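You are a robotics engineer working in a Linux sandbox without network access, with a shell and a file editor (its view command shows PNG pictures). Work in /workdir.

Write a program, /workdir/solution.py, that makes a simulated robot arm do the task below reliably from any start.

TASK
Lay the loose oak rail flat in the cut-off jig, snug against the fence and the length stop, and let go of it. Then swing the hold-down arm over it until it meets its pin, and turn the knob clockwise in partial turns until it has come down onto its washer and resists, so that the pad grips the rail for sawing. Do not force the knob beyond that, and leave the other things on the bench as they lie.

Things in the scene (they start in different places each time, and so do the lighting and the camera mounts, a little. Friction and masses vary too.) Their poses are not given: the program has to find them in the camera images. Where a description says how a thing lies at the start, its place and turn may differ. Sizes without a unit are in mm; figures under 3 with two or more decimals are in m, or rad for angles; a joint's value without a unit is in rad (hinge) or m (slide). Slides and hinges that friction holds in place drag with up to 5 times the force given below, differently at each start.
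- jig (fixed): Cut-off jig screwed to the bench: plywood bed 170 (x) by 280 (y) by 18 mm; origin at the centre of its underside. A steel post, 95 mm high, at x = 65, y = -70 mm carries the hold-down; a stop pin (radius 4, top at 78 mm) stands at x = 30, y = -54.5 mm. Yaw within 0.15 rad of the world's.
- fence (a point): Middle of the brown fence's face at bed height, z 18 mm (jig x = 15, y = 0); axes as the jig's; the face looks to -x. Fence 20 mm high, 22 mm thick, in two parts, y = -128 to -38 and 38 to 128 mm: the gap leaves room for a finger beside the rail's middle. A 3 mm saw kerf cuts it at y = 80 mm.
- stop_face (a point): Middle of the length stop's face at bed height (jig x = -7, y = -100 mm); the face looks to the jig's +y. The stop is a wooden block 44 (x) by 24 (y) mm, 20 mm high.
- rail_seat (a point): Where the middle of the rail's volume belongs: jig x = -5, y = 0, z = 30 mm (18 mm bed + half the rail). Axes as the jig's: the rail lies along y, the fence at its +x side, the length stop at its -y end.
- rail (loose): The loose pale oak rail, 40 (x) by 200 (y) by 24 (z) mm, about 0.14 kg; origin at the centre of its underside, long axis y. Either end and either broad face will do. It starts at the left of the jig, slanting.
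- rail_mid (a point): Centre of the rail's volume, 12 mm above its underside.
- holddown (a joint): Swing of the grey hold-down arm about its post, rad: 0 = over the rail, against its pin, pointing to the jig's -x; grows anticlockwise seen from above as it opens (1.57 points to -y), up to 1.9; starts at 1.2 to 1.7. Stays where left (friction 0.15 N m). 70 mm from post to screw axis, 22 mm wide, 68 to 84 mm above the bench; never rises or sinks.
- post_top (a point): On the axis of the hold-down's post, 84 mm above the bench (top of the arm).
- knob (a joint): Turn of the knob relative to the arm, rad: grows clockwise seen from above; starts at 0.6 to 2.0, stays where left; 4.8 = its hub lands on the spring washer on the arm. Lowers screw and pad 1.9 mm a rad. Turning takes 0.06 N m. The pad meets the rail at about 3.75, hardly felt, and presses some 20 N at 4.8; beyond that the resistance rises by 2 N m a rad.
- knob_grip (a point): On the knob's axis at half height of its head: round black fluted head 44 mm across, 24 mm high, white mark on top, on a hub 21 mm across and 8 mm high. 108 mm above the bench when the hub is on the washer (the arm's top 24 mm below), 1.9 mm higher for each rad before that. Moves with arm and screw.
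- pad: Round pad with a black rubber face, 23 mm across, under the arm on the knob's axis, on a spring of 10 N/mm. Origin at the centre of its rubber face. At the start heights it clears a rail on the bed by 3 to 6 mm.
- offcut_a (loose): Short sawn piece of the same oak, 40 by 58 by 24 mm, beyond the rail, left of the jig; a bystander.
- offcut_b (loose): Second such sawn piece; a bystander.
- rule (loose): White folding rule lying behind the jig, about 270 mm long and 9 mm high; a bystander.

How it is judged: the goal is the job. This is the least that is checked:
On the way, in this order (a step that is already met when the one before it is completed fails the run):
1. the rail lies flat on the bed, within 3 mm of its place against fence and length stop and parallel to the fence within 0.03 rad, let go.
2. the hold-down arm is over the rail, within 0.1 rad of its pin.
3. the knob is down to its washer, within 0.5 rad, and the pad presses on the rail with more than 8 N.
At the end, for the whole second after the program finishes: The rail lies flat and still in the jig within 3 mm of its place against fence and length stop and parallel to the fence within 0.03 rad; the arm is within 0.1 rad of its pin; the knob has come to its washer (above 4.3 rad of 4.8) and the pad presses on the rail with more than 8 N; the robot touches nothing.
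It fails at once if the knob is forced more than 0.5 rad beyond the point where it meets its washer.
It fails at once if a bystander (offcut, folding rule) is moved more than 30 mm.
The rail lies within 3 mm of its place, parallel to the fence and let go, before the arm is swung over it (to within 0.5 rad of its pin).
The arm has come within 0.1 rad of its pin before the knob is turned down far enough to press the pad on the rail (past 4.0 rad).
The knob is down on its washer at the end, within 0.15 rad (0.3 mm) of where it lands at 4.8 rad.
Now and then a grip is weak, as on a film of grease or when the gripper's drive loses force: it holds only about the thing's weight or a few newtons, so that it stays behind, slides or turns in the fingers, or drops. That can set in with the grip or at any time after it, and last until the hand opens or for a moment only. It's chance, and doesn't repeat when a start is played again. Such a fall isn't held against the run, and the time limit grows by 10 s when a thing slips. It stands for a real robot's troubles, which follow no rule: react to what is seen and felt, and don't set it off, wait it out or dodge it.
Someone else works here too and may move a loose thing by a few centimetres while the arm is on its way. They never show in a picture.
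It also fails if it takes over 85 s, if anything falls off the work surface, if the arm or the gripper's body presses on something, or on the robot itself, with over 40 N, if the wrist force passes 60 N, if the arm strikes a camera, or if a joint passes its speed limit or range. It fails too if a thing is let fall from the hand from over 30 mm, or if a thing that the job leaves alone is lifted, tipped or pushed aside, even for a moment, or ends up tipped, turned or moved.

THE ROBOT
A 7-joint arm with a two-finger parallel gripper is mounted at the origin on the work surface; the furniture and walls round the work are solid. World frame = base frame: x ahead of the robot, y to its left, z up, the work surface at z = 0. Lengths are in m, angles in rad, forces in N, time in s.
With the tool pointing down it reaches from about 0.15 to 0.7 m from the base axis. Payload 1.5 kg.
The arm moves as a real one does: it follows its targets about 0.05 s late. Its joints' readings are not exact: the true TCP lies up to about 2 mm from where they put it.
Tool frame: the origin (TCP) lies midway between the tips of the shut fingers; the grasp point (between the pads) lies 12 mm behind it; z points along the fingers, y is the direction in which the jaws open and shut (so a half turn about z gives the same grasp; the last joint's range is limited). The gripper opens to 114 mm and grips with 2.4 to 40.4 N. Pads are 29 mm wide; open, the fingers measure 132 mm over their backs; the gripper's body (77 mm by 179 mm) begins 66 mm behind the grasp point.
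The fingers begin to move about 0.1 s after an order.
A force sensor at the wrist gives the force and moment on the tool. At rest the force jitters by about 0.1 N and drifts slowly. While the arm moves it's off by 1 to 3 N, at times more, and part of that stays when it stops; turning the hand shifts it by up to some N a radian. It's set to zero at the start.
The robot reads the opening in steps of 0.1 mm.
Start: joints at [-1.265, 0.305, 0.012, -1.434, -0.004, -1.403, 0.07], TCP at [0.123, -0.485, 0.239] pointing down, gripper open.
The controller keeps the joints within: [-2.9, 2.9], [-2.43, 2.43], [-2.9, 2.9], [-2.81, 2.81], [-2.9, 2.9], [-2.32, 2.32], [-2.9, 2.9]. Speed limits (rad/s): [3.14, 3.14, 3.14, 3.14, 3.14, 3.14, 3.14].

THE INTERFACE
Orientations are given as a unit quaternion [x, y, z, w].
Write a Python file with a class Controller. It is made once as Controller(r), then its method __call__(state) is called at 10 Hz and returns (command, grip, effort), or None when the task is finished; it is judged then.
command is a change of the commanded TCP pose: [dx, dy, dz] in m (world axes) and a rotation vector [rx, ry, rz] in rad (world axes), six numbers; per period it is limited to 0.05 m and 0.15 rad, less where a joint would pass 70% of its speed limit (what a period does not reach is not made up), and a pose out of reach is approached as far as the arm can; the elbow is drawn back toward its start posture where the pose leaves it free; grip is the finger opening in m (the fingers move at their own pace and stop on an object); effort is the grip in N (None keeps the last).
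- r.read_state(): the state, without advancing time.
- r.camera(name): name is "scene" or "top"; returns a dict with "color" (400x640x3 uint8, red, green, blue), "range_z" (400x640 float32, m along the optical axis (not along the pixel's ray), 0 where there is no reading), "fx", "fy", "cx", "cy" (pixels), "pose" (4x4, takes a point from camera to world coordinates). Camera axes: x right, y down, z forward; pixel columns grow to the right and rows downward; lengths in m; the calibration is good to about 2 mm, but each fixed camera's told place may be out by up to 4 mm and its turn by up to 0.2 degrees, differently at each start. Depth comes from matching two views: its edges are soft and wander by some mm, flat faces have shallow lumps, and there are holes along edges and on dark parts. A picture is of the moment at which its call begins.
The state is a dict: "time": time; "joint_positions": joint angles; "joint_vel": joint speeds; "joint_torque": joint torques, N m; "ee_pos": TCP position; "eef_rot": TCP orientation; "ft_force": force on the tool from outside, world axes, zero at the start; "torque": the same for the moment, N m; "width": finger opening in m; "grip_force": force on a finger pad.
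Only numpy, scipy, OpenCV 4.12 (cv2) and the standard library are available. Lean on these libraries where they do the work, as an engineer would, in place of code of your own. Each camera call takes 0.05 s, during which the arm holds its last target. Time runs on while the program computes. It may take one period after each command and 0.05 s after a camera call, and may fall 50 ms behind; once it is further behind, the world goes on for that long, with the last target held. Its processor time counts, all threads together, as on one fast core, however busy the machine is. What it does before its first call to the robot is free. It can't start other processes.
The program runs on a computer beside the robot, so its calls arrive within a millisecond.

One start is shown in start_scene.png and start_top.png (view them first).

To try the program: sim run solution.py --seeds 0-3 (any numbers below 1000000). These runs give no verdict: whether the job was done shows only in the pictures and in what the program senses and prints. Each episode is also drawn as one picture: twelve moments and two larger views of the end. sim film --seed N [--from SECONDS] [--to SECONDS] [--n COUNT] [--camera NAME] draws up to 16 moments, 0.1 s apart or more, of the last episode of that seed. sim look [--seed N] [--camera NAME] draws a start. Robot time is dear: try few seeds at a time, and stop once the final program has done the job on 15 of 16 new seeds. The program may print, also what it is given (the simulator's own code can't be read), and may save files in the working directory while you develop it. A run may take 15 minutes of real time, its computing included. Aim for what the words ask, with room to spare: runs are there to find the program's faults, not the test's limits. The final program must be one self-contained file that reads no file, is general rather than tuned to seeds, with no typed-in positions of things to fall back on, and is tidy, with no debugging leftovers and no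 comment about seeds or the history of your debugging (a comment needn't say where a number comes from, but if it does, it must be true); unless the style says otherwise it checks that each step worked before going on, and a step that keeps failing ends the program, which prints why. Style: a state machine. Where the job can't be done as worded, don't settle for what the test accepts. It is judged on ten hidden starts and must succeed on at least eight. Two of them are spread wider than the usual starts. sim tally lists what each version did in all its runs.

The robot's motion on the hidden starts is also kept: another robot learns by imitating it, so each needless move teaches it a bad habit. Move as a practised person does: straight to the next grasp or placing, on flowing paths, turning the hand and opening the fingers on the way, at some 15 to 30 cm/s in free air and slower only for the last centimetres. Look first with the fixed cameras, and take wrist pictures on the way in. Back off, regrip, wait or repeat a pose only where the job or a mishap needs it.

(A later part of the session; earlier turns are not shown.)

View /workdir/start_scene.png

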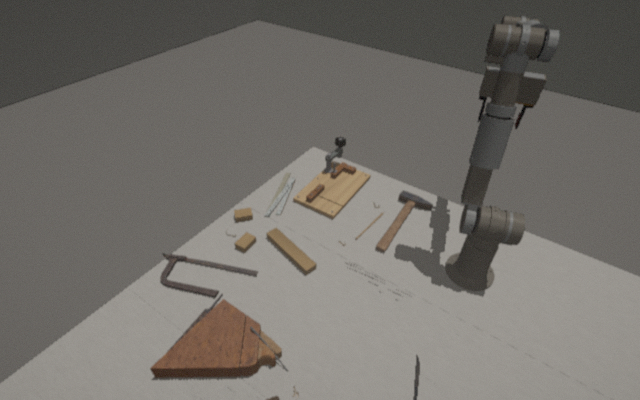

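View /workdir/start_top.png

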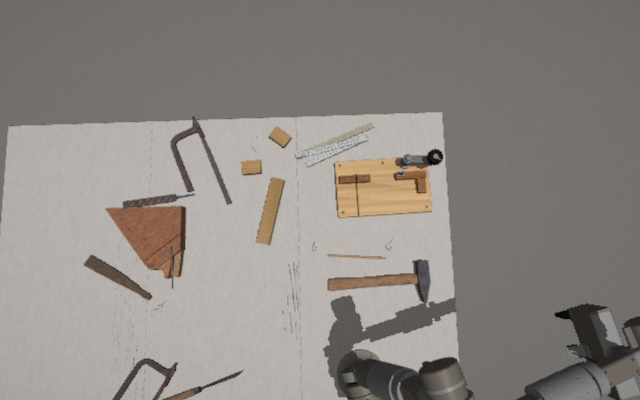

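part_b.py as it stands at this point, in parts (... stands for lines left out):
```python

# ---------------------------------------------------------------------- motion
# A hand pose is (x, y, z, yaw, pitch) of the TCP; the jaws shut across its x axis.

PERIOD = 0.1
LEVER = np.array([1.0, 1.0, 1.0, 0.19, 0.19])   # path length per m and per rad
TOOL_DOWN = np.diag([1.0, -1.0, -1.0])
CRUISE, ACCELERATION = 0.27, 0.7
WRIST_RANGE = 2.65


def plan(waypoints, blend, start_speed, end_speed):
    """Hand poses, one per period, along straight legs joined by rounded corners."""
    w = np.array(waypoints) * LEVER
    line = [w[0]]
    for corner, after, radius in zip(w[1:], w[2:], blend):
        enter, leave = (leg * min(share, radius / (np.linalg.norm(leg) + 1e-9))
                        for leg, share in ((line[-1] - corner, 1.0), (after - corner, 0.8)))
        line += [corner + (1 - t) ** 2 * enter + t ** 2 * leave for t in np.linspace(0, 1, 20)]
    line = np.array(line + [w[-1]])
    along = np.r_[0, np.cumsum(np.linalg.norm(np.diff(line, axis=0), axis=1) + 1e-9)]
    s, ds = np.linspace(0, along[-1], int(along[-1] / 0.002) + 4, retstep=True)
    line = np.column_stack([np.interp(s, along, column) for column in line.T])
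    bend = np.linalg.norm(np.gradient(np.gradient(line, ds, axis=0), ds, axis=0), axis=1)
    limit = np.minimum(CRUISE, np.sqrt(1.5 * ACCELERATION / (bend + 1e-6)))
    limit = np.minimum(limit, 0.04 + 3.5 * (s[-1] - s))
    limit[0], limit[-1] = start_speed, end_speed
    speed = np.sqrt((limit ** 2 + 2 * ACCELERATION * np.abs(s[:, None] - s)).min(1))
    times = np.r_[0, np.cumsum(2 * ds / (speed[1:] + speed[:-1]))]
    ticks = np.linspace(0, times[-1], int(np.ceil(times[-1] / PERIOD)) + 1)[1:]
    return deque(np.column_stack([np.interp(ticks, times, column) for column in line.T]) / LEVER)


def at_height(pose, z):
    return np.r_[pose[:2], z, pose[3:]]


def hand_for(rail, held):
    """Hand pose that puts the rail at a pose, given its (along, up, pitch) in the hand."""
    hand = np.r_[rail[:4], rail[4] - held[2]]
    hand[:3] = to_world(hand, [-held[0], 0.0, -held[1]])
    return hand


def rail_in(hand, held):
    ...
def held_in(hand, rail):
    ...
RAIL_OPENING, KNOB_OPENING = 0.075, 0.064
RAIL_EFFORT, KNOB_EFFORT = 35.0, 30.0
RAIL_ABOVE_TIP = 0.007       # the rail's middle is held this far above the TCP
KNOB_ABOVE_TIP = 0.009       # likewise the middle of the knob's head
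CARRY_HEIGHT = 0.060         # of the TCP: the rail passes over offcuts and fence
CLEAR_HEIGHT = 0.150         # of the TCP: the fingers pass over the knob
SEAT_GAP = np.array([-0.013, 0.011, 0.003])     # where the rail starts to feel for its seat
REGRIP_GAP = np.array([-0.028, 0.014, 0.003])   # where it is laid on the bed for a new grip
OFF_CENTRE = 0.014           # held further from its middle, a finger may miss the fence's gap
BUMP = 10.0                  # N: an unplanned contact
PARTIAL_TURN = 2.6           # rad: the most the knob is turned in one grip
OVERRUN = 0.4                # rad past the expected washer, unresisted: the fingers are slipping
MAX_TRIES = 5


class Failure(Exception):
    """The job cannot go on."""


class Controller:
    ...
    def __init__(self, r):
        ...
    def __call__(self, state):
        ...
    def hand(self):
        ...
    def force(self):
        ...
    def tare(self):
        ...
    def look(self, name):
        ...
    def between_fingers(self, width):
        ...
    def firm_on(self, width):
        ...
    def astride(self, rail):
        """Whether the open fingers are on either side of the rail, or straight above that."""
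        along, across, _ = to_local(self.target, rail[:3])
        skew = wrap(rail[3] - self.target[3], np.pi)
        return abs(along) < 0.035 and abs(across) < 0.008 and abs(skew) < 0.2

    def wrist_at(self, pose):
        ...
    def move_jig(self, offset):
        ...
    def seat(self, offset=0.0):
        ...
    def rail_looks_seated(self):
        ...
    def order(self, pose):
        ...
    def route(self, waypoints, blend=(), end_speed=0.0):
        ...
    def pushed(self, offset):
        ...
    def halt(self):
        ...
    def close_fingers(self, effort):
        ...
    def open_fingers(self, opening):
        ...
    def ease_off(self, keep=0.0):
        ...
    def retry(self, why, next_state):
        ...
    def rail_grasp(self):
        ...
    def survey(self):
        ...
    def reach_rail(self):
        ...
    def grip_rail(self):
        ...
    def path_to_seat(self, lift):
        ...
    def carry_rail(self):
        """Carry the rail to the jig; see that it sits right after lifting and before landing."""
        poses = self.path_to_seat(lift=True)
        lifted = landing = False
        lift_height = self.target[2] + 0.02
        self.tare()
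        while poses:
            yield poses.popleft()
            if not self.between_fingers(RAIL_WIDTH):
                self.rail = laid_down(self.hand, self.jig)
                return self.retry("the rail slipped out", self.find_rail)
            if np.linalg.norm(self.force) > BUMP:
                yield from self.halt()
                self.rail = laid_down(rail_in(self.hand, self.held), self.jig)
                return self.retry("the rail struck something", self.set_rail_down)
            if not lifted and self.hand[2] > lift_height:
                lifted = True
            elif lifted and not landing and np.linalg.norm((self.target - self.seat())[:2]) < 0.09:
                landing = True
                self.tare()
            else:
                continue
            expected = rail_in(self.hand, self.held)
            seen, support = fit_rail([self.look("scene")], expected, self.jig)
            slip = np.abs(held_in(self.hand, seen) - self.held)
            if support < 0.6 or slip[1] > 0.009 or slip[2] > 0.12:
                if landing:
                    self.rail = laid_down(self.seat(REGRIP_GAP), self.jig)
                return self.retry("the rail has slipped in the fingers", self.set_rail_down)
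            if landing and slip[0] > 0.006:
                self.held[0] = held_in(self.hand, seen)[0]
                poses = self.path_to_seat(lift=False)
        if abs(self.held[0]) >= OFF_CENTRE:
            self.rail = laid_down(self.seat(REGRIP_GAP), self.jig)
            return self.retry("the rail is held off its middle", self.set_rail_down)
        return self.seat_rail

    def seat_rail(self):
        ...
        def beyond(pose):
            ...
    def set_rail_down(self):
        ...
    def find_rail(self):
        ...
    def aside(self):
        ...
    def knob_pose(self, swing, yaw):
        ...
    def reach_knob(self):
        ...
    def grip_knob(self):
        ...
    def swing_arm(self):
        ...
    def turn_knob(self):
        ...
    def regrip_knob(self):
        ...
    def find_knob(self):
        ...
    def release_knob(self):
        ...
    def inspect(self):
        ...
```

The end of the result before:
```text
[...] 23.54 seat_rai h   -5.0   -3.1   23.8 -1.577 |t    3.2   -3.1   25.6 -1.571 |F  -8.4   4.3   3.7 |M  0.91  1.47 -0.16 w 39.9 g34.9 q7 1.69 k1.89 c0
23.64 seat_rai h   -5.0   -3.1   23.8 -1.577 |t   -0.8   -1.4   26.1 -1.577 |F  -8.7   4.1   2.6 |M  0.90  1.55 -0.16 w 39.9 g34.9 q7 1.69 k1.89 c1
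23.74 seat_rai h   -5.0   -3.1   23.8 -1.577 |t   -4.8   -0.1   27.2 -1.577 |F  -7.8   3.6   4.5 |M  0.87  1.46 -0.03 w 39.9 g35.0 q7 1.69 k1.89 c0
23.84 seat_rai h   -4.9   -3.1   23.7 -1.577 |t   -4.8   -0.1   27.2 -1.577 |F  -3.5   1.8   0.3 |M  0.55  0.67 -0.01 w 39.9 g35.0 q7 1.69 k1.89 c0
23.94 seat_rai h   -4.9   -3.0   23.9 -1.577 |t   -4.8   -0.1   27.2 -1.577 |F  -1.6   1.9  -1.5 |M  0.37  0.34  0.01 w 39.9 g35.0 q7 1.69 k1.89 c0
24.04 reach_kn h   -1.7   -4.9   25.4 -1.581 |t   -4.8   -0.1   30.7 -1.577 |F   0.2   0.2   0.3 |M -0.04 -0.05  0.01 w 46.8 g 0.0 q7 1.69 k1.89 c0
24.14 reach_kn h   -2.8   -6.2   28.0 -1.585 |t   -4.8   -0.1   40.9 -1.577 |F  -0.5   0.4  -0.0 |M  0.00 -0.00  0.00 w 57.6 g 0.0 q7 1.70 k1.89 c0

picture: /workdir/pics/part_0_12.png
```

```bash
cd /workdir; python3 - <<'E'
s=open('part_b.py').read()
def rep(a,b):
    global s
    assert s.count(a)==1,a
    s=s.replace(a,b)
rep('''            if np.linalg.norm(self.force) > BUMP:
''','''            if not lifted and not self.firm_on(RAIL_WIDTH):
                self.step = np.zeros(5)
                return self.retry("the grip is weak", self.set_rail_down)
            if np.linalg.norm(self.force) > BUMP:
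''')
rep("abs(across) < 0.008","abs(across) < 0.012")
rep("MAX_TRIES = 5","MAX_TRIES = 6")
open('part_b.py','w').write(s)
E
cat part_a.py part_b.py > solution.py; awk 'length>100' solution.py
cat > t5.py <<'E'
import pickle,glob,solution as S
from solution import *
mo=S.match_outline;sc=[]
def m(*a):
    r=mo(*a);sc.append(round(r[0],2));return r
S.match_outline=m
seen=set()
for f in sorted(glob.glob('data/log_1[45]*')):
    d=pickle.load(open(f,'rb'));key=round(d['shots'][0][2]['pose'][0,3],5)
    if key in seen: continue
    seen.add(key);o=[]
    for gain in(1,.45,1.6):
        T,V=View(d['shots'][0][2]),View(d['shots'][1][2]);T.level();V.level();sc.clear()
        T.color=np.clip(T.color*float(gain),0,255).astype(np.uint8)
        j=locate_jig(T,V);r=locate_rail([T],j);k=locate_knob(T,j);o.append(np.r_[j[3],k].round(3))
    print(sc,j[:2].round(2),r[[0,1,3]].round(2),*o)
E
python3 t5.py; cat solution.py | sed -n '/^class Controller/,$p'
```

```text
        for axis, face, push in ((1, "length stop", [3.0, 10.0, 1.5]), (0, "fence", [10.0, 3.5, 1.5])):
            yield np.r_[knob_place(self.jig, 0.0, z) + turn(self.jig) @ give, start[3] - turned, 0.0]
[0.79, 0.75] [ 0.53 -0.01] [0.47 0.31 2.58] [0.135 1.256 1.106] [0.135 1.256 1.105] [0.134 1.261 1.093]
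[0.78, 0.8] [0.53 0.03] [0.48 0.3  2.49] [-0.119  1.654  1.509] [-0.119  1.654  1.509] [-0.12   1.664  1.501]
[0.79, 0.81] [ 0.51 -0.09] [0.46 0.24 2.18] [-0.062  1.364  1.232] [-0.062  1.37   1.236] [-0.061  1.364  1.224]
[0.76, 0.79] [ 0.51 -0.04] [0.4  0.31 2.96] [-0.033  1.209  0.827] [-0.033  1.212  0.862] [-0.033  1.209  0.828]
[0.78, 0.79] [ 0.57 -0.08] [0.44 0.22 2.54] [-0.076  1.67   1.651] [-0.076  1.67   1.65 ] [-0.076  1.67   1.652]
[0.76, 0.81] [0.54 0.07] [0.35 0.3  2.73] [-0.128  1.664  1.894] [-0.128  1.664  1.894] [-0.129  1.67   1.899]
[0.76, 0.8] [0.57 0.05] [0.5  0.29 2.91] [0.09  1.305 1.365] [0.09  1.305 1.366] [0.09  1.3   1.373]
[0.78, 0.79] [ 0.57 -0.06] [0.56 0.24 2.74] [0.083 1.346 1.529] [0.083 1.346 1.528] [0.082 1.35  1.533]
[0.77, 0.79] [0.52 0.03] [0.4  0.28 2.88] [-0.103  1.255  1.63 ] [-0.103  1.254  1.624] [-0.104  1.262  1.63 ]
[0.77, 0.79] [0.5  0.05] [0.42 0.34 2.35] [-0.138  1.512  1.255] [-0.138  1.513  1.286] [-0.138  1.518  1.271]
[0.8, 0.78] [ 0.59 -0.03] [0.32 0.39 2.96] [-0.095  1.4    1.886] [-0.095  1.4    1.885] [-0.095  1.4    1.88 ]
[0.78, 0.79] [ 0.55 -0.12] [0.52 0.22 2.29] [-0.068  1.437  0.705] [-0.068  1.437  0.702] [-0.069  1.441  0.702]
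[0.78, 0.82] [ 0.54 -0.09] [0.49 0.24 2.63] [0.114 1.279 1.413] [0.114 1.279 1.415] [0.114 1.285 1.388]
[0.76, 0.81] [ 0.57 -0.12] [0.51 0.25 2.66] [-0.132  1.39   0.91 ] [-0.132  1.39   0.91 ] [-0.132  1.39   0.891]
[0.76, 0.77] [ 0.54 -0.1 ] [0.5  0.21 2.7 ] [-0.038  1.481  1.438] [-0.038  1.481  1.437] [-0.038  1.481  1.438]
class Controller:
    """Each state is a generator: it yields a hand pose per period and returns the next state.

    survey > reach_rail > grip_rail > carry_rail > seat_rail > reach_knob > grip_knob >
    swing_arm > turn_knob (> regrip_knob > grip_knob > turn_knob) > release_knob > inspect.
    After a mishap: set_rail_down, find_rail or find_knob.
    """

    def __init__(self, r):
        self.robot = r
        self.now = r.read_state()
        tool = Rotation.from_quat(self.now["eef_rot"])
        x, y, _ = tool.as_matrix()[:, 0]
        self.target = np.r_[self.now["ee_pos"], np.arctan2(y, x), 0.0]
        self.step = np.zeros(5)              # last change of the target
        self.trim = np.zeros(3)              # makes up for the arm's standing position error
        self.sent = (self.target[:3], tool)
        self.opening, self.effort = self.now["width"], RAIL_EFFORT
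        self.forces = deque([np.zeros(3)], maxlen=6)
        self.force_zero = np.zeros(3)
        self.tries = {}
        self.cameras = {}
        self.jig = self.rail = self.held = self.swing = self.knob_angle = None
        self.at_pin = False
        self.knob_drag = 0.0
        self.state = self.survey
        self.steps = self.state()

    def __call__(self, state):
        self.now = state
        self.forces.append(state["ft_force"])
        while self.state is not None:
            try:
                return self.order(next(self.steps))
            except StopIteration as finished:
                self.state = finished.value
                self.steps = self.state() if self.state else None
            except Failure as failure:
                print(f"stopped in {self.state.__name__}: {failure}")
                self.state = None
        return None

    # ---- sensing

    @property
    def hand(self):
        """Measured pose of the hand."""
        x, y, z = Rotation.from_quat(self.now["eef_rot"]).as_matrix()[:, 0]
        yaw = self.target[3] + wrap(np.arctan2(y, x) - self.target[3])
        return np.r_[self.now["ee_pos"], yaw, -np.arcsin(z)]

    @property
    def force(self):
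        """Force on the hand in the jig's axes, since the last tare."""
        return (self.now["ft_force"] - self.force_zero) @ turn(self.jig)

    def tare(self):
        self.force_zero = np.median(self.forces, axis=0)

    def look(self, name):
        return View(self.robot.camera(name), self.cameras.get(name))

    def between_fingers(self, width):
        return abs(self.now["width"] - width) < 0.004

    def firm_on(self, width):
        return self.between_fingers(width) and self.now["grip_force"] > self.effort / 3

    def astride(self, rail):
        """Whether the open fingers are on either side of the rail, or straight above that."""
        along, across, _ = to_local(self.target, rail[:3])
        skew = wrap(rail[3] - self.target[3], np.pi)
        return abs(along) < 0.035 and abs(across) < 0.012 and abs(skew) < 0.2

    def wrist_at(self, pose):
        """Estimated angle of the last joint with the hand at a pose."""
        here = self.hand
        azimuth = np.arctan2(pose[1], pose[0]) - np.arctan2(here[1], here[0])
        return self.now["joint_positions"][6] + azimuth - (pose[3] - here[3])

    def move_jig(self, offset):
        """Correct the jig's place, and the cameras' with it, by a felt offset in its axes."""
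        shift = turn(self.jig) @ offset
        self.jig[:3] += shift
        for pose in self.cameras.values():
            pose[:3, 3] += shift

    def seat(self, offset=0.0):
        """Pose of the rail in its seat, or offset from it, the way round that suits the hand."""
        rail = np.r_[to_world(self.jig, SEAT + offset), self.jig[3] + np.pi / 2, 0.0]
        rail[3] = self.target[3] + wrap(rail[3] - self.target[3], np.pi)
        wrist = self.wrist_at(rail)
        if abs(wrist) > WRIST_RANGE:
            rail[3] += np.sign(wrist) * np.pi
        return rail

    def rail_looks_seated(self):
        seat = self.seat()
        for names in (["scene"], ["scene", "top"]):
            rail, support = fit_rail([self.look(n) for n in names], seat, self.jig)
            if support > 0.75 and np.all(np.abs(rail - seat) < [0.006, 0.006, 0.006, 0.07, 0.07]):
                return True
        return False

    # ---- acting

    def order(self, pose):
        """The command that takes the commanded TCP pose to the given one."""
        if self.state in (self.reach_rail, self.carry_rail, self.reach_knob):
            expected = self.target - self.step / 2      # the arm follows half a period late
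            self.trim[:2] += 0.05 * (expected[:2] - self.now["ee_pos"][:2])
        position, tool = pose[:3] + self.trim, Rotation.from_matrix(turn(pose) @ TOOL_DOWN)
        command = np.r_[position - self.sent[0], (tool * self.sent[1].inv()).as_rotvec()]
        self.step, self.target, self.sent = pose - self.target, pose.copy(), (position, tool)
        return command, self.opening, self.effort

    def route(self, waypoints, blend=(), end_speed=0.0):
        """Plan from the present target; a moving hand curves into the new path."""
        speed = np.linalg.norm(self.step * LEVER) / PERIOD
        if speed > 0.08:
            waypoints, blend = [self.target + 0.7 * self.step, *waypoints], [0.02, *blend]
        return plan([self.target, *waypoints], blend, speed, end_speed)

    def pushed(self, offset):
        """The target, moved in the jig's axes."""
        return self.target + np.r_[turn(self.jig) @ offset, 0.0, 0.0]

    def halt(self):
        """Stop pressing: aim at where the hand is."""
        yield np.r_[self.hand[:3], self.target[3:]]
        yield self.target

    def close_fingers(self, effort):
        self.opening, self.effort = 0.0, effort
        for periods in range(15):
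            before = self.now["width"]
            yield self.target
            stopped = periods > 1 and abs(self.now["width"] - before) < 0.0005
            if stopped or self.now["grip_force"] > 0.8 * effort:
                break

    def open_fingers(self, opening):
        """Open, and wait until the fingers are off what they held."""
        free = min(max(self.now["width"], RAIL_WIDTH) + 0.006, opening - 0.002)
        self.opening = opening
        for _ in range(12):
            yield self.target
            if self.now["width"] > free:
                return
        raise Failure("the fingers do not open")

    def ease_off(self, keep=0.0):
        """Take load and twist off the hand, which would spring away when the fingers open."""
        yaw = self.hand[3]
        for periods in range(8):
            load, twist = self.force - keep, self.now["torque"][2]
            if abs(twist) > 0.3:
                yaw += twist / 70
            elif periods >= 3 or np.abs(load).max() < 2.0:
                break
            offset = np.clip(load * [0.0008, 0.0008, 0.0003], -0.004, 0.004)
            yield np.r_[self.pushed(offset)[:3], yaw, self.target[4]]

    def retry(self, why, next_state):
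        name = self.state.__name__
        self.tries[name] = self.tries.get(name, 0) + 1
        if self.tries[name] >= MAX_TRIES:
            raise Failure(f"{why}, for the {MAX_TRIES}th time")
        print(f"{self.now['time']:.1f} s, {name}: {why}")
        return next_state

    def rail_grasp(self):
        """Hand pose on the rail, as near its middle as the jig leaves room for the fingers."""
        rail = self.rail.copy()
        half_turns = np.ceil((self.wrist_at(rail) - WRIST_RANGE + 0.3) / np.pi)
        rail[3] += half_turns * np.pi
        rail[4] *= (-1) ** half_turns
        fingers = np.array([[x, y, 0.0] for x in (-0.018, 0.0, 0.018)
                            for y in (-0.05, -0.038, -0.026, 0.026, 0.038, 0.05)])
        for along in sorted(np.arange(-0.06, 0.061, 0.01), key=abs):
            grasp = hand_for(rail, [along, RAIL_ABOVE_TIP, 0.0])
            floor = ground_under(to_world(grasp, fingers), self.jig).max() + 0.004
            if floor < grasp[2] + 0.008:
                return at_height(grasp, max(grasp[2], floor)), rail
        raise Failure("no room for the fingers beside the rail")

    # ---- states: the rail

    def survey(self):
        """Find jig, knob and rail while the arm is still out of the way."""
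        top, scene = self.look("top"), self.look("scene")
        top.level()
        scene.level()
        self.jig = locate_jig(top, scene)
        if self.jig is not None:
            knob, self.rail = locate_knob(top, self.jig), locate_rail([top], self.jig)
            if knob is not None and self.rail is not None:
                self.swing, self.knob_angle = knob
                self.cameras = {"top": top.pose, "scene": scene.pose}
                return self.reach_rail
        yield self.target
        return self.retry("jig, knob or rail not found", self.survey)

    def reach_rail(self):
        """Come down astride the rail, looking on the way in whether it still lies there."""
        grasp, self.rail = self.rail_grasp()
        self.opening = RAIL_OPENING
        if self.astride(self.rail):
            poses = self.route([grasp])
        else:
            over = 0.14 if self.target[2] > 0.13 else grasp[2] + 0.045
            poses = self.route([at_height(grasp, over), grasp], [0.09])
        looks = [height for height in (0.11, 0.05) if height < self.target[2] - grasp[2]]
        self.tare()
        while poses:
            yield poses.popleft()
            if self.force[2] > BUMP:
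                yield from self.halt()
                return self.retry("the fingers came down on something", self.find_rail)
            if looks and np.linalg.norm(self.target[:3] - grasp[:3]) < looks[0]:
                looks.pop(0)
                seen = track_rail(self.look("scene"), self.jig, self.rail)
                if seen is None:
                    return self.retry("lost sight of the rail", self.find_rail)
                if not same_place(seen, self.rail):
                    self.rail = seen
                    return self.retry("the rail has moved", self.reach_rail)
        return self.grip_rail

    def grip_rail(self):
        yield from self.close_fingers(RAIL_EFFORT)
        if not self.between_fingers(RAIL_WIDTH):
            return self.retry("the fingers missed the rail", self.find_rail)
        if not self.firm_on(RAIL_WIDTH):
            yield from self.open_fingers(KNOB_OPENING)
            return self.retry("the grip is weak", self.grip_rail)
        self.held = held_in(self.hand, self.rail)
        off_seat = to_local(self.jig, self.rail[:3]) - SEAT
        if (np.all((off_seat > [-0.036, -0.005, -0.001]) & (off_seat < [0.005, 0.022, 0.001]))
                and abs(self.rail[3] - self.seat()[3]) < 0.07 and abs(self.held[0]) < OFF_CENTRE):
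            self.tare()
            return self.seat_rail
        return self.carry_rail

    def path_to_seat(self, lift):
        """Over the bed, turned square early, and down toward the corner from its open side."""
        height = max(CARRY_HEIGHT, self.rail[2] + 0.03)
        start = at_height(self.target, height)
        gap = SEAT_GAP if abs(self.held[0]) < OFF_CENTRE else REGRIP_GAP
        near = at_height(hand_for(self.seat(gap + [-0.014, 0.018, 0.0]), self.held), height)
        square = np.r_[0.2 * start[:3] + 0.8 * near[:3], near[3:]]
        end = hand_for(self.seat(gap), self.held)
        if lift:
            return self.route([start, square, near, end], [0.03, 0.04, 0.04], 0.03)
        return self.route([near, end], [0.04], 0.03)

    def carry_rail(self):
        """Carry the rail to the jig; see that it sits right after lifting and before landing."""
        poses = self.path_to_seat(lift=True)
        lifted = landing = False
        lift_height = self.target[2] + 0.02
        self.tare()
        while poses:
            yield poses.popleft()
            if not self.between_fingers(RAIL_WIDTH):
                self.rail = laid_down(self.hand, self.jig)
                return self.retry("the rail slipped out", self.find_rail)
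            if not lifted and not self.firm_on(RAIL_WIDTH):
                self.step = np.zeros(5)
                return self.retry("the grip is weak", self.set_rail_down)
            if np.linalg.norm(self.force) > BUMP:
                yield from self.halt()
                self.rail = laid_down(rail_in(self.hand, self.held), self.jig)
                return self.retry("the rail struck something", self.set_rail_down)
            if not lifted and self.hand[2] > lift_height:
                lifted = True
            elif lifted and not landing and np.linalg.norm((self.target - self.seat())[:2]) < 0.09:
                landing = True
                self.tare()
            else:
                continue
            expected = rail_in(self.hand, self.held)
            seen, support = fit_rail([self.look("scene")], expected, self.jig)
            slip = np.abs(held_in(self.hand, seen) - self.held)
            if support < 0.6 or slip[1] > 0.009 or slip[2] > 0.12:
                if landing:
                    self.rail = laid_down(self.seat(REGRIP_GAP), self.jig)
                return self.retry("the rail has slipped in the fingers", self.set_rail_down)
            if landing and slip[0] > 0.006:
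                self.held[0] = held_in(self.hand, seen)[0]
                poses = self.path_to_seat(lift=False)
        if abs(self.held[0]) >= OFF_CENTRE:
            self.rail = laid_down(self.seat(REGRIP_GAP), self.jig)
            return self.retry("the rail is held off its middle", self.set_rail_down)
        return self.seat_rail

    def seat_rail(self):
        """Slide the rail into the corner, pressing lightly, and let go of it there."""
        inward = np.array([1.0, -1.0, -1.0])
        gain, fastest = np.array([0.0005, 0.0005, 0.0003]), np.array([0.0025, 0.0025, 0.001])
        goal = hand_for(self.seat(), self.held)

        def beyond(pose):
            """How far a hand pose is past the goal, toward fence, length stop and bed."""
            return inward * ((pose - goal)[:3] @ turn(self.jig))

        past = deque([beyond(self.hand)], maxlen=3)
        touching = []
        # One face at a time is pressed harder than friction on the other two can account for.
        for axis, face, push in ((1, "length stop", [3.0, 10.0, 1.5]), (0, "fence", [10.0, 3.5, 1.5])):
            for _ in range(40):
                advance = np.clip(gain * (push + inward * self.force), -fastest, fastest)
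                advance[touching] = np.maximum(advance, past[-1] - beyond(self.target))[touching]
                yield np.r_[self.pushed(inward * advance)[:3], goal[3:]]
                past.append(beyond(self.hand))
                pressed = np.maximum(-inward * self.force, 0.0)
                felt = (pressed[axis] > max(0.6 * push[axis], 0.53 * pressed.sum())
                        and np.abs(past[-1] - past[0])[touching + [axis]].max() < 0.0006)
                if felt or past[-1].max() > 0.014 or not self.firm_on(RAIL_WIDTH):
                    break
            if not felt or past[-1][axis] < -0.012 or past[-1][2] < -0.009:
                self.rail = self.seat()
                yield from self.ease_off()
                return self.retry(f"the rail did not come up against the {face}", self.find_rail)
            touching.append(axis)
        self.move_jig([past[-1][0], 0.0, 0.0])
        self.rail = self.seat()
        yield from self.ease_off(keep=-inward * [2.0, 2.0, 1.0])
        yield from self.open_fingers(KNOB_OPENING)
        return self.reach_knob

    def set_rail_down(self):
        """Lay a badly held rail down at self.rail, to be gripped afresh."""
        down = hand_for(self.rail, self.held)
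        for pose in self.route([at_height(down, max(self.target[2], down[2])), down], [0.02]):
            if self.force[2] > BUMP / 2 or not self.between_fingers(RAIL_WIDTH):
                break
            yield pose
        yield from self.halt()
        return self.find_rail

    def find_rail(self):
        """Let go and look for the rail: from here, then from above it, then from aside."""
        yield from self.open_fingers(RAIL_OPENING)
        rail = track_rail(self.look("scene"), self.jig, self.rail)
        if rail is None or not self.astride(rail):
            yield from self.route([np.r_[self.target[:2], CLEAR_HEIGHT, self.target[3], 0.0]])
            rail = locate_rail([self.look("scene"), self.look("top")], self.jig, self.rail)
        if rail is None:
            yield from self.route([self.aside()])
            rail = locate_rail([self.look("scene"), self.look("top")], self.jig)
        if rail is None:
            return self.retry("the rail is not to be seen", self.find_rail)
        self.rail = rail
        return self.reach_rail

    def aside(self):
        """A hand pose to the right of the work from which the arm hides none of it."""
        place = to_world(self.jig, [-0.25, -0.25, 0.22])
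        pose = np.r_[place, self.target[3], 0.0]
        pose[3] += self.wrist_at(pose) - np.clip(self.wrist_at(pose), -2.0, 2.0)
        return pose

    # ---- states: the hold-down

    def knob_pose(self, swing, yaw):
        z = knob_height(min(self.knob_angle, WASHER_ANGLE)) - KNOB_ABOVE_TIP
        return np.r_[knob_place(self.jig, swing, z), yaw, 0.0]

    def reach_knob(self):
        """Go over to the knob, jaws square to its way and the wrist wound back for turning."""
        grasp = self.knob_pose(self.swing, self.jig[3] + self.swing)
        grasp[3] += np.pi * np.floor((self.wrist_at(grasp) + WRIST_RANGE) / np.pi)
        waypoints, blend = [at_height(grasp, CLEAR_HEIGHT), grasp], [0.025]
        if self.target[2] < CARRY_HEIGHT:
            rising = at_height(self.target, CLEAR_HEIGHT)
            rising[3] += 0.25 * (grasp[3] - rising[3])
            waypoints = [at_height(self.target, CARRY_HEIGHT + 0.01), rising, *waypoints]
            blend = [0.02, 0.04, *blend]
        self.opening = KNOB_OPENING
        for pose in self.route(waypoints, blend):
            yield pose
            if self.target[2] > CLEAR_HEIGHT - 0.002:
                self.tare()
            elif self.step[2] < 0 and self.force[2] > BUMP:
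                yield from self.halt()
                return self.retry("the fingers came down on something", self.find_knob)
        if self.swing > 0.6 and not self.rail_looks_seated():
            return self.retry("the rail is not in its seat", self.find_rail)
        return self.grip_knob

    def grip_knob(self):
        yield from self.close_fingers(KNOB_EFFORT)
        if not self.between_fingers(KNOB_WIDTH):
            return self.retry("the fingers missed the knob", self.find_knob)
        if not self.firm_on(KNOB_WIDTH):
            yield from self.open_fingers(KNOB_OPENING)
            return self.retry("the grip is weak", self.grip_knob)
        return self.turn_knob if self.at_pin else self.swing_arm

    def swing_arm(self):
        """Lead the knob round the post, the hand turning with the arm, until the pin stops it."""
        start = self.hand
        mark = self.knob_angle - self.swing + start[3]
        aim = first = swing_of(self.jig, start[:3])
        past = deque([first], maxlen=4)
        rate = 0.0
        while True:
            rate = min(rate + 0.03, 0.1, 0.02 + 0.3 * max(past[-1] - 0.08, 0.0))
            aim -= rate
            yaw = start[3] + past[-1] - first - 1.5 * (rate - 0.02)
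            yield np.r_[knob_place(self.jig, aim, start[2]), yaw, 0.0]
            past.append(swing_of(self.jig, self.hand[:3]))
            if not self.between_fingers(KNOB_WIDTH):
                yield from self.halt()
                return self.retry("the knob slipped out", self.find_knob)
            if past[-1] < 0.1 and past[-1] - aim > 0.1 and past[0] - past[-1] < 0.004:
                break
            if past[-1] - aim > 0.5 or past[-1] < -0.15:
                yield from self.halt()
                return self.retry("the arm did not come up against its pin", self.find_knob)
        self.move_jig([0.0, -ARM_LENGTH * past[-1], 0.0])
        self.swing, self.knob_angle, self.at_pin = 0.0, mark - self.hand[3], True
        return self.turn_knob

    def turn_knob(self):
        """One partial turn, sinking with the screw and slowing down ahead of the washer."""
        start, first = self.hand, self.knob_angle
        left = max(WASHER_ANGLE - first, 0.0) + OVERRUN
        room = min(PARTIAL_TURN, WRIST_RANGE - self.now["joint_positions"][6])
        stroke = left if left < room else min(room, left / 2 + 0.2, max(left - 1.0, 0.3))
        turned, rate, torques = 0.0, 0.0, []
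        give = np.zeros(3)      # yields to the knob, keeping a light push toward the pin
        while turned < stroke:
            to_washer = WASHER_ANGLE - first - turned
            rate = min(rate + 0.045, 0.135, 0.02 + 0.5 * max(to_washer - 0.2, 0.0),
                       0.03 + 0.5 * (stroke - turned))
            turned += rate
            z = start[2] - SCREW_LEAD * min(turned, WASHER_ANGLE - first)
            give = np.clip(give + 0.0002 * (self.force + [0.0, 1.0, 0.0]), -0.003, 0.003)
            yield np.r_[knob_place(self.jig, 0.0, z) + turn(self.jig) @ give, start[3] - turned, 0.0]
            self.knob_angle = first + start[3] - self.hand[3]
            torque = self.now["torque"][2]
            if torque > (self.knob_drag + 0.2 if self.knob_drag else 0.5):
                if self.knob_angle > WASHER_ANGLE - 0.3:
                    return self.release_knob
                return self.retry("the knob resists too early", self.find_knob)
            if not self.firm_on(KNOB_WIDTH):
                return self.retry("the grip is weak", self.regrip_knob)
            torques.append(torque)
            if len(torques) > 5:
                self.knob_drag = max(self.knob_drag, np.median(torques), 0.06)
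        if stroke == left:
            return self.retry("the knob slips in the fingers", self.find_knob)
        self.knob_angle = first + turned
        return self.regrip_knob

    def regrip_knob(self):
        """Open and turn the hand back for the next partial turn."""
        yield from self.open_fingers(KNOB_OPENING)
        needed = min(PARTIAL_TURN, WASHER_ANGLE + OVERRUN - self.knob_angle) + 0.3
        wrist = self.now["joint_positions"][6]
        back = min(max(needed - (WRIST_RANGE - wrist), 1.0), WRIST_RANGE + wrist)
        poses = self.route([self.knob_pose(0.0, self.target[3] + back)])
        while poses:
            if len(poses) <= 2:
                self.opening = 0.0
            yield poses.popleft()
        self.tare()
        return self.grip_knob

    def find_knob(self):
        """Let go, get out of the top camera's way and read the hold-down afresh."""
        yield from self.ease_off()
        yield from self.open_fingers(KNOB_OPENING)
        up = at_height(self.target, max(self.target[2], CLEAR_HEIGHT + 0.02))
        beside = np.r_[to_world(self.jig, [-0.06, 0.12, CLEAR_HEIGHT + 0.02]), self.target[3], 0.0]
        beside[3] += self.wrist_at(beside) - np.clip(self.wrist_at(beside), -2.0, 0.0)
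        yield from self.route([up, beside], [0.025])
        knob = locate_knob(self.look("top"), self.jig)
        if knob is None:
            return self.retry("the knob is not to be seen", self.find_knob)
        (self.swing, self.knob_angle), self.at_pin = knob, False
        return self.reach_knob

    def release_knob(self):
        yield from self.ease_off()
        if swing_of(self.jig, self.hand[:3]) > 0.08:
            return self.retry("the arm has left its pin", self.find_knob)
        yield from self.open_fingers(KNOB_OPENING)
        return self.inspect

    def inspect(self):
        """Rise clear of the knob and see that the rail has stayed in its seat."""
        yield from self.route([at_height(self.target, CLEAR_HEIGHT + 0.01)])
        if not self.rail_looks_seated():
            raise Failure("the rail has left its seat under the pad")
        print("done: the rail is seated, the arm at its pin and the knob on its washer")
        return None
```

```bash
cd /workdir; python3 - <<'E'
s=open('part_b.py').read()
def rep(a,b):
    global s
    assert s.count(a)==1,a
    s=s.replace(a,b)
rep("CRUISE, ACCELERATION = 0.27, 0.7\n","CRUISE, SPIN, ACCELERATION = 0.26, 1.4, 0.7     # m/s, rad/s, m/s^2\n")
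rep('''    bend = np.linalg.norm(np.gradient(np.gradient(line, ds, axis=0), ds, axis=0), axis=1)
    limit = np.minimum(CRUISE, np.sqrt(1.5 * ACCELERATION / (bend + 1e-6)))
    limit = np.minimum(limit, 0.04 + 3.5 * (s[-1] - s))
''','''    heading = np.gradient(line, ds, axis=0)
    travel, spin, bend = (np.linalg.norm(part, axis=1) + 1e-6 for part in (
        heading[:, :3], heading[:, 3:] / LEVER[3:], np.gradient(heading, ds, axis=0)))
    limit = np.min([CRUISE / travel, SPIN / spin, np.sqrt(1.5 * ACCELERATION / bend),
                    0.04 + 3.5 * (s[-1] - s)], axis=0)
''')
rep('''def hand_for(''','''def turned_toward(rail, yaw):
    """The same rail, described from whichever end brings its yaw nearest to the given one."""
    half_turns = round((yaw - rail[3]) / np.pi)
    return np.r_[rail[:3], rail[3] + half_turns * np.pi, -rail[4] if half_turns % 2 else rail[4]]


def hand_for(''')
rep('''    def seat(self, offset=0.0):
        """Pose of the rail in its seat, or offset from it, the way round that suits the hand."""
        rail = np.r_[to_world(self.jig, SEAT + offset), self.jig[3] + np.pi / 2, 0.0]
        rail[3] = self.target[3] + wrap(rail[3] - self.target[3], np.pi)
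        wrist = self.wrist_at(rail)
        if abs(wrist) > WRIST_RANGE:
            rail[3] += np.sign(wrist) * np.pi
        return rail
''','''    def way_round(self, rail, yaw):
        """The rail's pose the way round that is nearest to a yaw and in the wrist's range."""
        rail = turned_toward(rail, yaw)
        wrist = self.wrist_at(rail)
        if abs(wrist) > WRIST_RANGE - 0.1:
            rail = turned_toward(rail, rail[3] + np.sign(wrist) * np.pi)
        return rail

    def seat(self, offset=0.0):
        """Pose of the rail in its seat, or offset from it."""
        rail = np.r_[to_world(self.jig, SEAT + offset), self.jig[3] + np.pi / 2, 0.0]
        return self.way_round(rail, self.target[3])
''')
rep('''        rail = self.rail.copy()
        half_turns = np.ceil((self.wrist_at(rail) - WRIST_RANGE + 0.3) / np.pi)
        rail[3] += half_turns * np.pi
        rail[4] *= (-1) ** half_turns
''','''        # A long approach leaves time to wind the wrist back for the knob already.
        far = np.linalg.norm((self.rail - self.target)[:2]) > 0.3
        rail = self.way_round(self.rail, self.jig[3] + np.pi / 2 if far else self.target[3])
''')
rep('''            if looks and np.linalg.norm(self.target[:3] - grasp[:3]) < looks[0]:
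''','''            if self.target[2] > grasp[2] + 0.09:
                self.tare()
            if looks and np.linalg.norm(self.target[:3] - grasp[:3]) < looks[0]:
''')
rep('''            if not lifted and self.hand[2] > lift_height:
''','''            if not landing:
                self.tare()
            if not lifted and self.hand[2] > lift_height:
''')
rep('''                landing = True
                self.tare()
''','''                landing = True
''')
rep("blend = [0.02, 0.04, *blend]","blend = [0.02, 0.06, *blend]")
rep('''        for axis, face, push in ((1, "length stop", [3.0, 10.0, 1.5]), (0, "fence", [10.0, 3.5, 1.5])):
''','''        for axis, face, push in ((1, "length stop", [3.0, 10.0, 1.5]),
                                 (0, "fence", [10.0, 3.5, 1.5])):
''')
rep('''            yield np.r_[knob_place(self.jig, 0.0, z) + turn(self.jig) @ give, start[3] - turned, 0.0]
''','''            position = knob_place(self.jig, 0.0, z) + turn(self.jig) @ give
            yield np.r_[position, start[3] - turned, 0.0]
''')
rep("def grip_rail(self):\n",'def grip_rail(self):\n        """Grip the rail; if it already lies on the bed by its seat, it need not be lifted."""\n')
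open('part_b.py','w').write(s)
E
cat part_a.py part_b.py > solution.py; cat solution.py dev_tail.py dev_end.py > dev.py; sim run dev.py --seeds 20-22 | grep -v -e '-> re[gl]' -e '-> turn'
```

```text
seed 20: ran (27.52 s, 0.32 s of it while the program computed)
  peaks (forces smoothed over 0.04 s; joint_speed as a share of its limit): {'wrist_N': 12.91, 'joint_speed': 0.46}; upsets: ['rail was moved 26 mm at 2.6 s']
  printed:
       fit 1 d(mm along,across,up) [ 1.1  1.1 -0.9] [0.044 0.007] sup 0.97
    0.0 -> reach_rail  hand [-410.7 -429.1  238.3] F [0. 0. 0.] Mz 0.00 k 0.55 sw 1.59 drag 0.00
       fit 1 d(mm along,across,up) [-21.9  10.6  -0.9] [0.005 0.001] sup 0.98
       fit 1 d(mm along,across,up) [ 0. -0. -0.] [-0.  0.] sup 0.98
    3.5 s, reach_rail: the rail has moved
       fit 1 d(mm along,across,up) [-0.6  0.3 -0.5] [ 0.    -0.008] sup 0.99
    4.4 -> grip_rail  hand [-111.7  252.5    6.8] F [ 0.3 -0.2 -0.9] Mz -0.00 k 0.55 sw 1.59 drag 0.00
    4.9 -> carry_rail  hand [-113.3  252.2    4.9] F [-0.3 -0.1  0. ] Mz -0.01 k 0.55 sw 1.59 drag 0.00
       fit 1 d(mm along,across,up) [ 0.8 -2.9  0.6] [-0.013 -0.021] sup 0.87
       fit 1 d(mm along,across,up) [ 7.2 -2.   2.9] [-0.005 -0.055] sup 0.89
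    7.3 -> seat_rail  hand [-18.7  19.2  27.5] F [ 0.3 -0.3 -0.3] Mz 0.00 k 0.55 sw 1.59 drag 0.00
    9.4 -> reach_knob  hand [-1.6  2.8 27.2] F [ 0.1 -0.1  1.5] Mz -0.01 k 0.55 sw 1.59 drag 0.00
       fit 1 d(mm along,across,up) [-0.6  0.4  0.9] [0.005 0.011] sup 0.98
    12.6 -> grip_knob  hand [  66.4 -138.8  109.7] F [ 0.2  0.2 -0.2] Mz -0.02 k 0.55 sw 1.59 drag 0.00
    13.1 -> swing_arm  hand [  67.7 -135.5  106.1] F [ 0.4  0.9 -0.8] Mz 0.00 k 0.55 sw 1.59 drag 0.00
    20.5 -> grip_knob  hand [ -3.9 -68.1 102.1] F [-0.1  0.3  0. ] Mz -0.00 k 3.15 sw 0.00 drag 0.09
    23.4 -> inspect  hand [ -3.3 -70.1 100.7] F [0.1 0.1 0.1] Mz 0.02 k 4.77 sw 0.00 drag 0.10
       fit 1 d(mm along,across,up) [ 3.1 -0.5  2.6] [ 0.001 -0.006] sup 0.95
    done: the rail is seated, the arm at its pin and the knob on its washer
    END knob [-0.016  4.805] rail [ 0.1 -0.2 -1. ] 0.008
    /workdir/data/log_15137541.pkl
    25.9 -> None  hand [-250.  -247.7  220.4] F [0.1 0.  0.9] Mz -0.02 k 4.77 sw 0.00 drag 0.10
seed 21: ran (24.86 s, 0.36 s of it while the program computed)
  peaks (forces smoothed over 0.04 s; joint_speed as a share of its limit): {'wrist_N': 11.41, 'joint_speed': 0.4}
  printed:
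       fit 1 d(mm along,across,up) [ 0.9  1.3 -0.6] [-0.02  -0.007] sup 0.98
    0.0 -> reach_rail  hand [-345.2 -424.7  238.3] F [0. 0. 0.] Mz -0.00 k 0.80 sw 1.30 drag 0.00
       fit 1 d(mm along,across,up) [-2.3  2.1 -1.1] [-0.005  0.01 ] sup 0.99
       fit 1 d(mm along,across,up) [-0.5  2.  -1.5] [-0.007  0.018] sup 0.99
    4.5 -> grip_rail  hand [-128.6  311.5    7.4] F [ 0.4 -1.   1.2] Mz 0.01 k 0.80 sw 1.30 drag 0.00
    5.0 -> carry_rail  hand [-130.3  311.4    4.9] F [-0.1 -0.2 -0.1] Mz -0.00 k 0.80 sw 1.30 drag 0.00
       fit 1 d(mm along,across,up) [-0.4 -0.1  1.7] [-0.001  0.028] sup 0.98
       fit 1 d(mm along,across,up) [-1.  -2.3  0.3] [0.001 0.028] sup 0.88
    7.2 -> seat_rail  hand [-18.5  14.8  27.7] F [ 1.  -0.3  0.3] Mz -0.00 k 0.80 sw 1.30 drag 0.00
    9.0 -> reach_knob  hand [-1.6 -2.1 26.2] F [ 0.7 -0.5  1.2] Mz 0.00 k 0.80 sw 1.30 drag 0.00
       fit 1 d(mm along,across,up) [-0.3  0.1  2. ] [0.005 0.002] sup 0.95
    10.7 -> grip_knob  hand [  45.5 -134.7  108.5] F [-1.5 -0.7  0.1] Mz -0.00 k 0.80 sw 1.30 drag 0.00
    11.2 -> swing_arm  hand [  47.4 -137.   106.2] F [-0.8 -0.6  1.4] Mz 0.00 k 0.80 sw 1.30 drag 0.00
    17.9 -> grip_knob  hand [ -5.3 -70.1 101.7] F [-0.2  0.2  0.4] Mz -0.02 k 3.25 sw 0.00 drag 0.08
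    20.7 -> inspect  hand [ -4.9 -70.1 101.1] F [0.1 0.2 0.1] Mz -0.01 k 4.76 sw 0.00 drag 0.10
       fit 1 d(mm along,across,up) [-2.1  0.9  1.5] [ 0.001 -0.04 ] sup 0.94
    done: the rail is seated, the arm at its pin and the knob on its washer
    END knob [-0.013  4.759] rail [0.8 2.4 0.2] -0.002
    /workdir/data/log_15138542.pkl
    23.2 -> None  hand [-250.4 -249.5  220.4] F [-0.8  0.6  0.2] Mz -0.00 k 4.76 sw 0.00 drag 0.10
seed 22: ran (26.29 s, 0.29 s of it while the program computed)
  peaks (forces smoothed over 0.04 s; joint_speed as a share of its limit): {'wrist_N': 18.02, 'joint_speed': 0.56}
  printed:
       fit 1 d(mm along,across,up) [ 1.5  0.2 -1.2] [-0.006  0.006] sup 0.96
    0.0 -> reach_rail  hand [-474.  -412.2  238.3] F [0. 0. 0.] Mz -0.01 k 0.66 sw 1.39 drag 0.00
       fit 1 d(mm along,across,up) [-3.3 -1.8 -0.4] [-0.006 -0.019] sup 0.99
       fit 1 d(mm along,across,up) [-2.6 -1.7 -0.7] [-0.006 -0.007] sup 0.99
    4.7 -> grip_rail  hand [-235.   404.6    7.6] F [-0.2 -0.2  0.3] Mz -0.01 k 0.66 sw 1.39 drag 0.00
    5.2 -> carry_rail  hand [-236.9  404.3    5. ] F [-0.4  0.  -0.3] Mz 0.01 k 0.66 sw 1.39 drag 0.00
       fit 1 d(mm along,across,up) [-0.7 -0.9 -0.8] [0.003 0.007] sup 0.95
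       fit 1 d(mm along,across,up) [-1.1  2.4  1.6] [-0.011  0.03 ] sup 0.88
    7.9 -> seat_rail  hand [-17.7  11.1  27.8] F [-0.2 -0.3  0.3] Mz -0.01 k 0.66 sw 1.39 drag 0.00
    9.6 -> reach_knob  hand [-2.7 -1.6 25.4] F [-0.3 -0.4  1.5] Mz 0.01 k 0.66 sw 1.39 drag 0.00
       fit 1 d(mm along,across,up) [2.4 1.5 0.1] [-0.024  0.023] sup 0.98
    11.4 -> grip_knob  hand [  53.7 -138.   108.9] F [ 0.3 -0.2 -0.3] Mz -0.01 k 0.66 sw 1.39 drag 0.00
    11.8 -> swing_arm  hand [  53.1 -140.9  107.5] F [ 0.4 -0.9  0. ] Mz -0.03 k 0.66 sw 1.39 drag 0.00
    19.4 -> grip_knob  hand [ -5.3 -73.  101.2] F [ 0.4  0.2 -0.1] Mz -0.00 k 3.20 sw 0.00 drag 0.09
    22.1 -> inspect  hand [ -6.9 -70.7 100.9] F [-0.3  0.3  0.4] Mz 0.00 k 4.74 sw 0.00 drag 0.09
       fit 1 d(mm along,across,up) [-1.5 -0.3  0.3] [-0.033 -0.037] sup 0.97
    done: the rail is seated, the arm at its pin and the knob on its washer
    END knob [-0.011  4.744] rail [-0.1 -0.5 -0.9] -0.005
    /workdir/data/log_15138304.pkl
    24.7 -> None  hand [-250.2 -250.7  220.4] F [-0.4  0.1  0.4] Mz -0.01 k 4.74 sw 0.00 drag 0.09
seed 20 drawn, picture: /workdir/pics/film_29_20.png
seed 21 drawn, picture: /workdir/pics/film_29_21.png
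seed 22 drawn, picture: /workdir/pics/film_29_22.png
3 run
```

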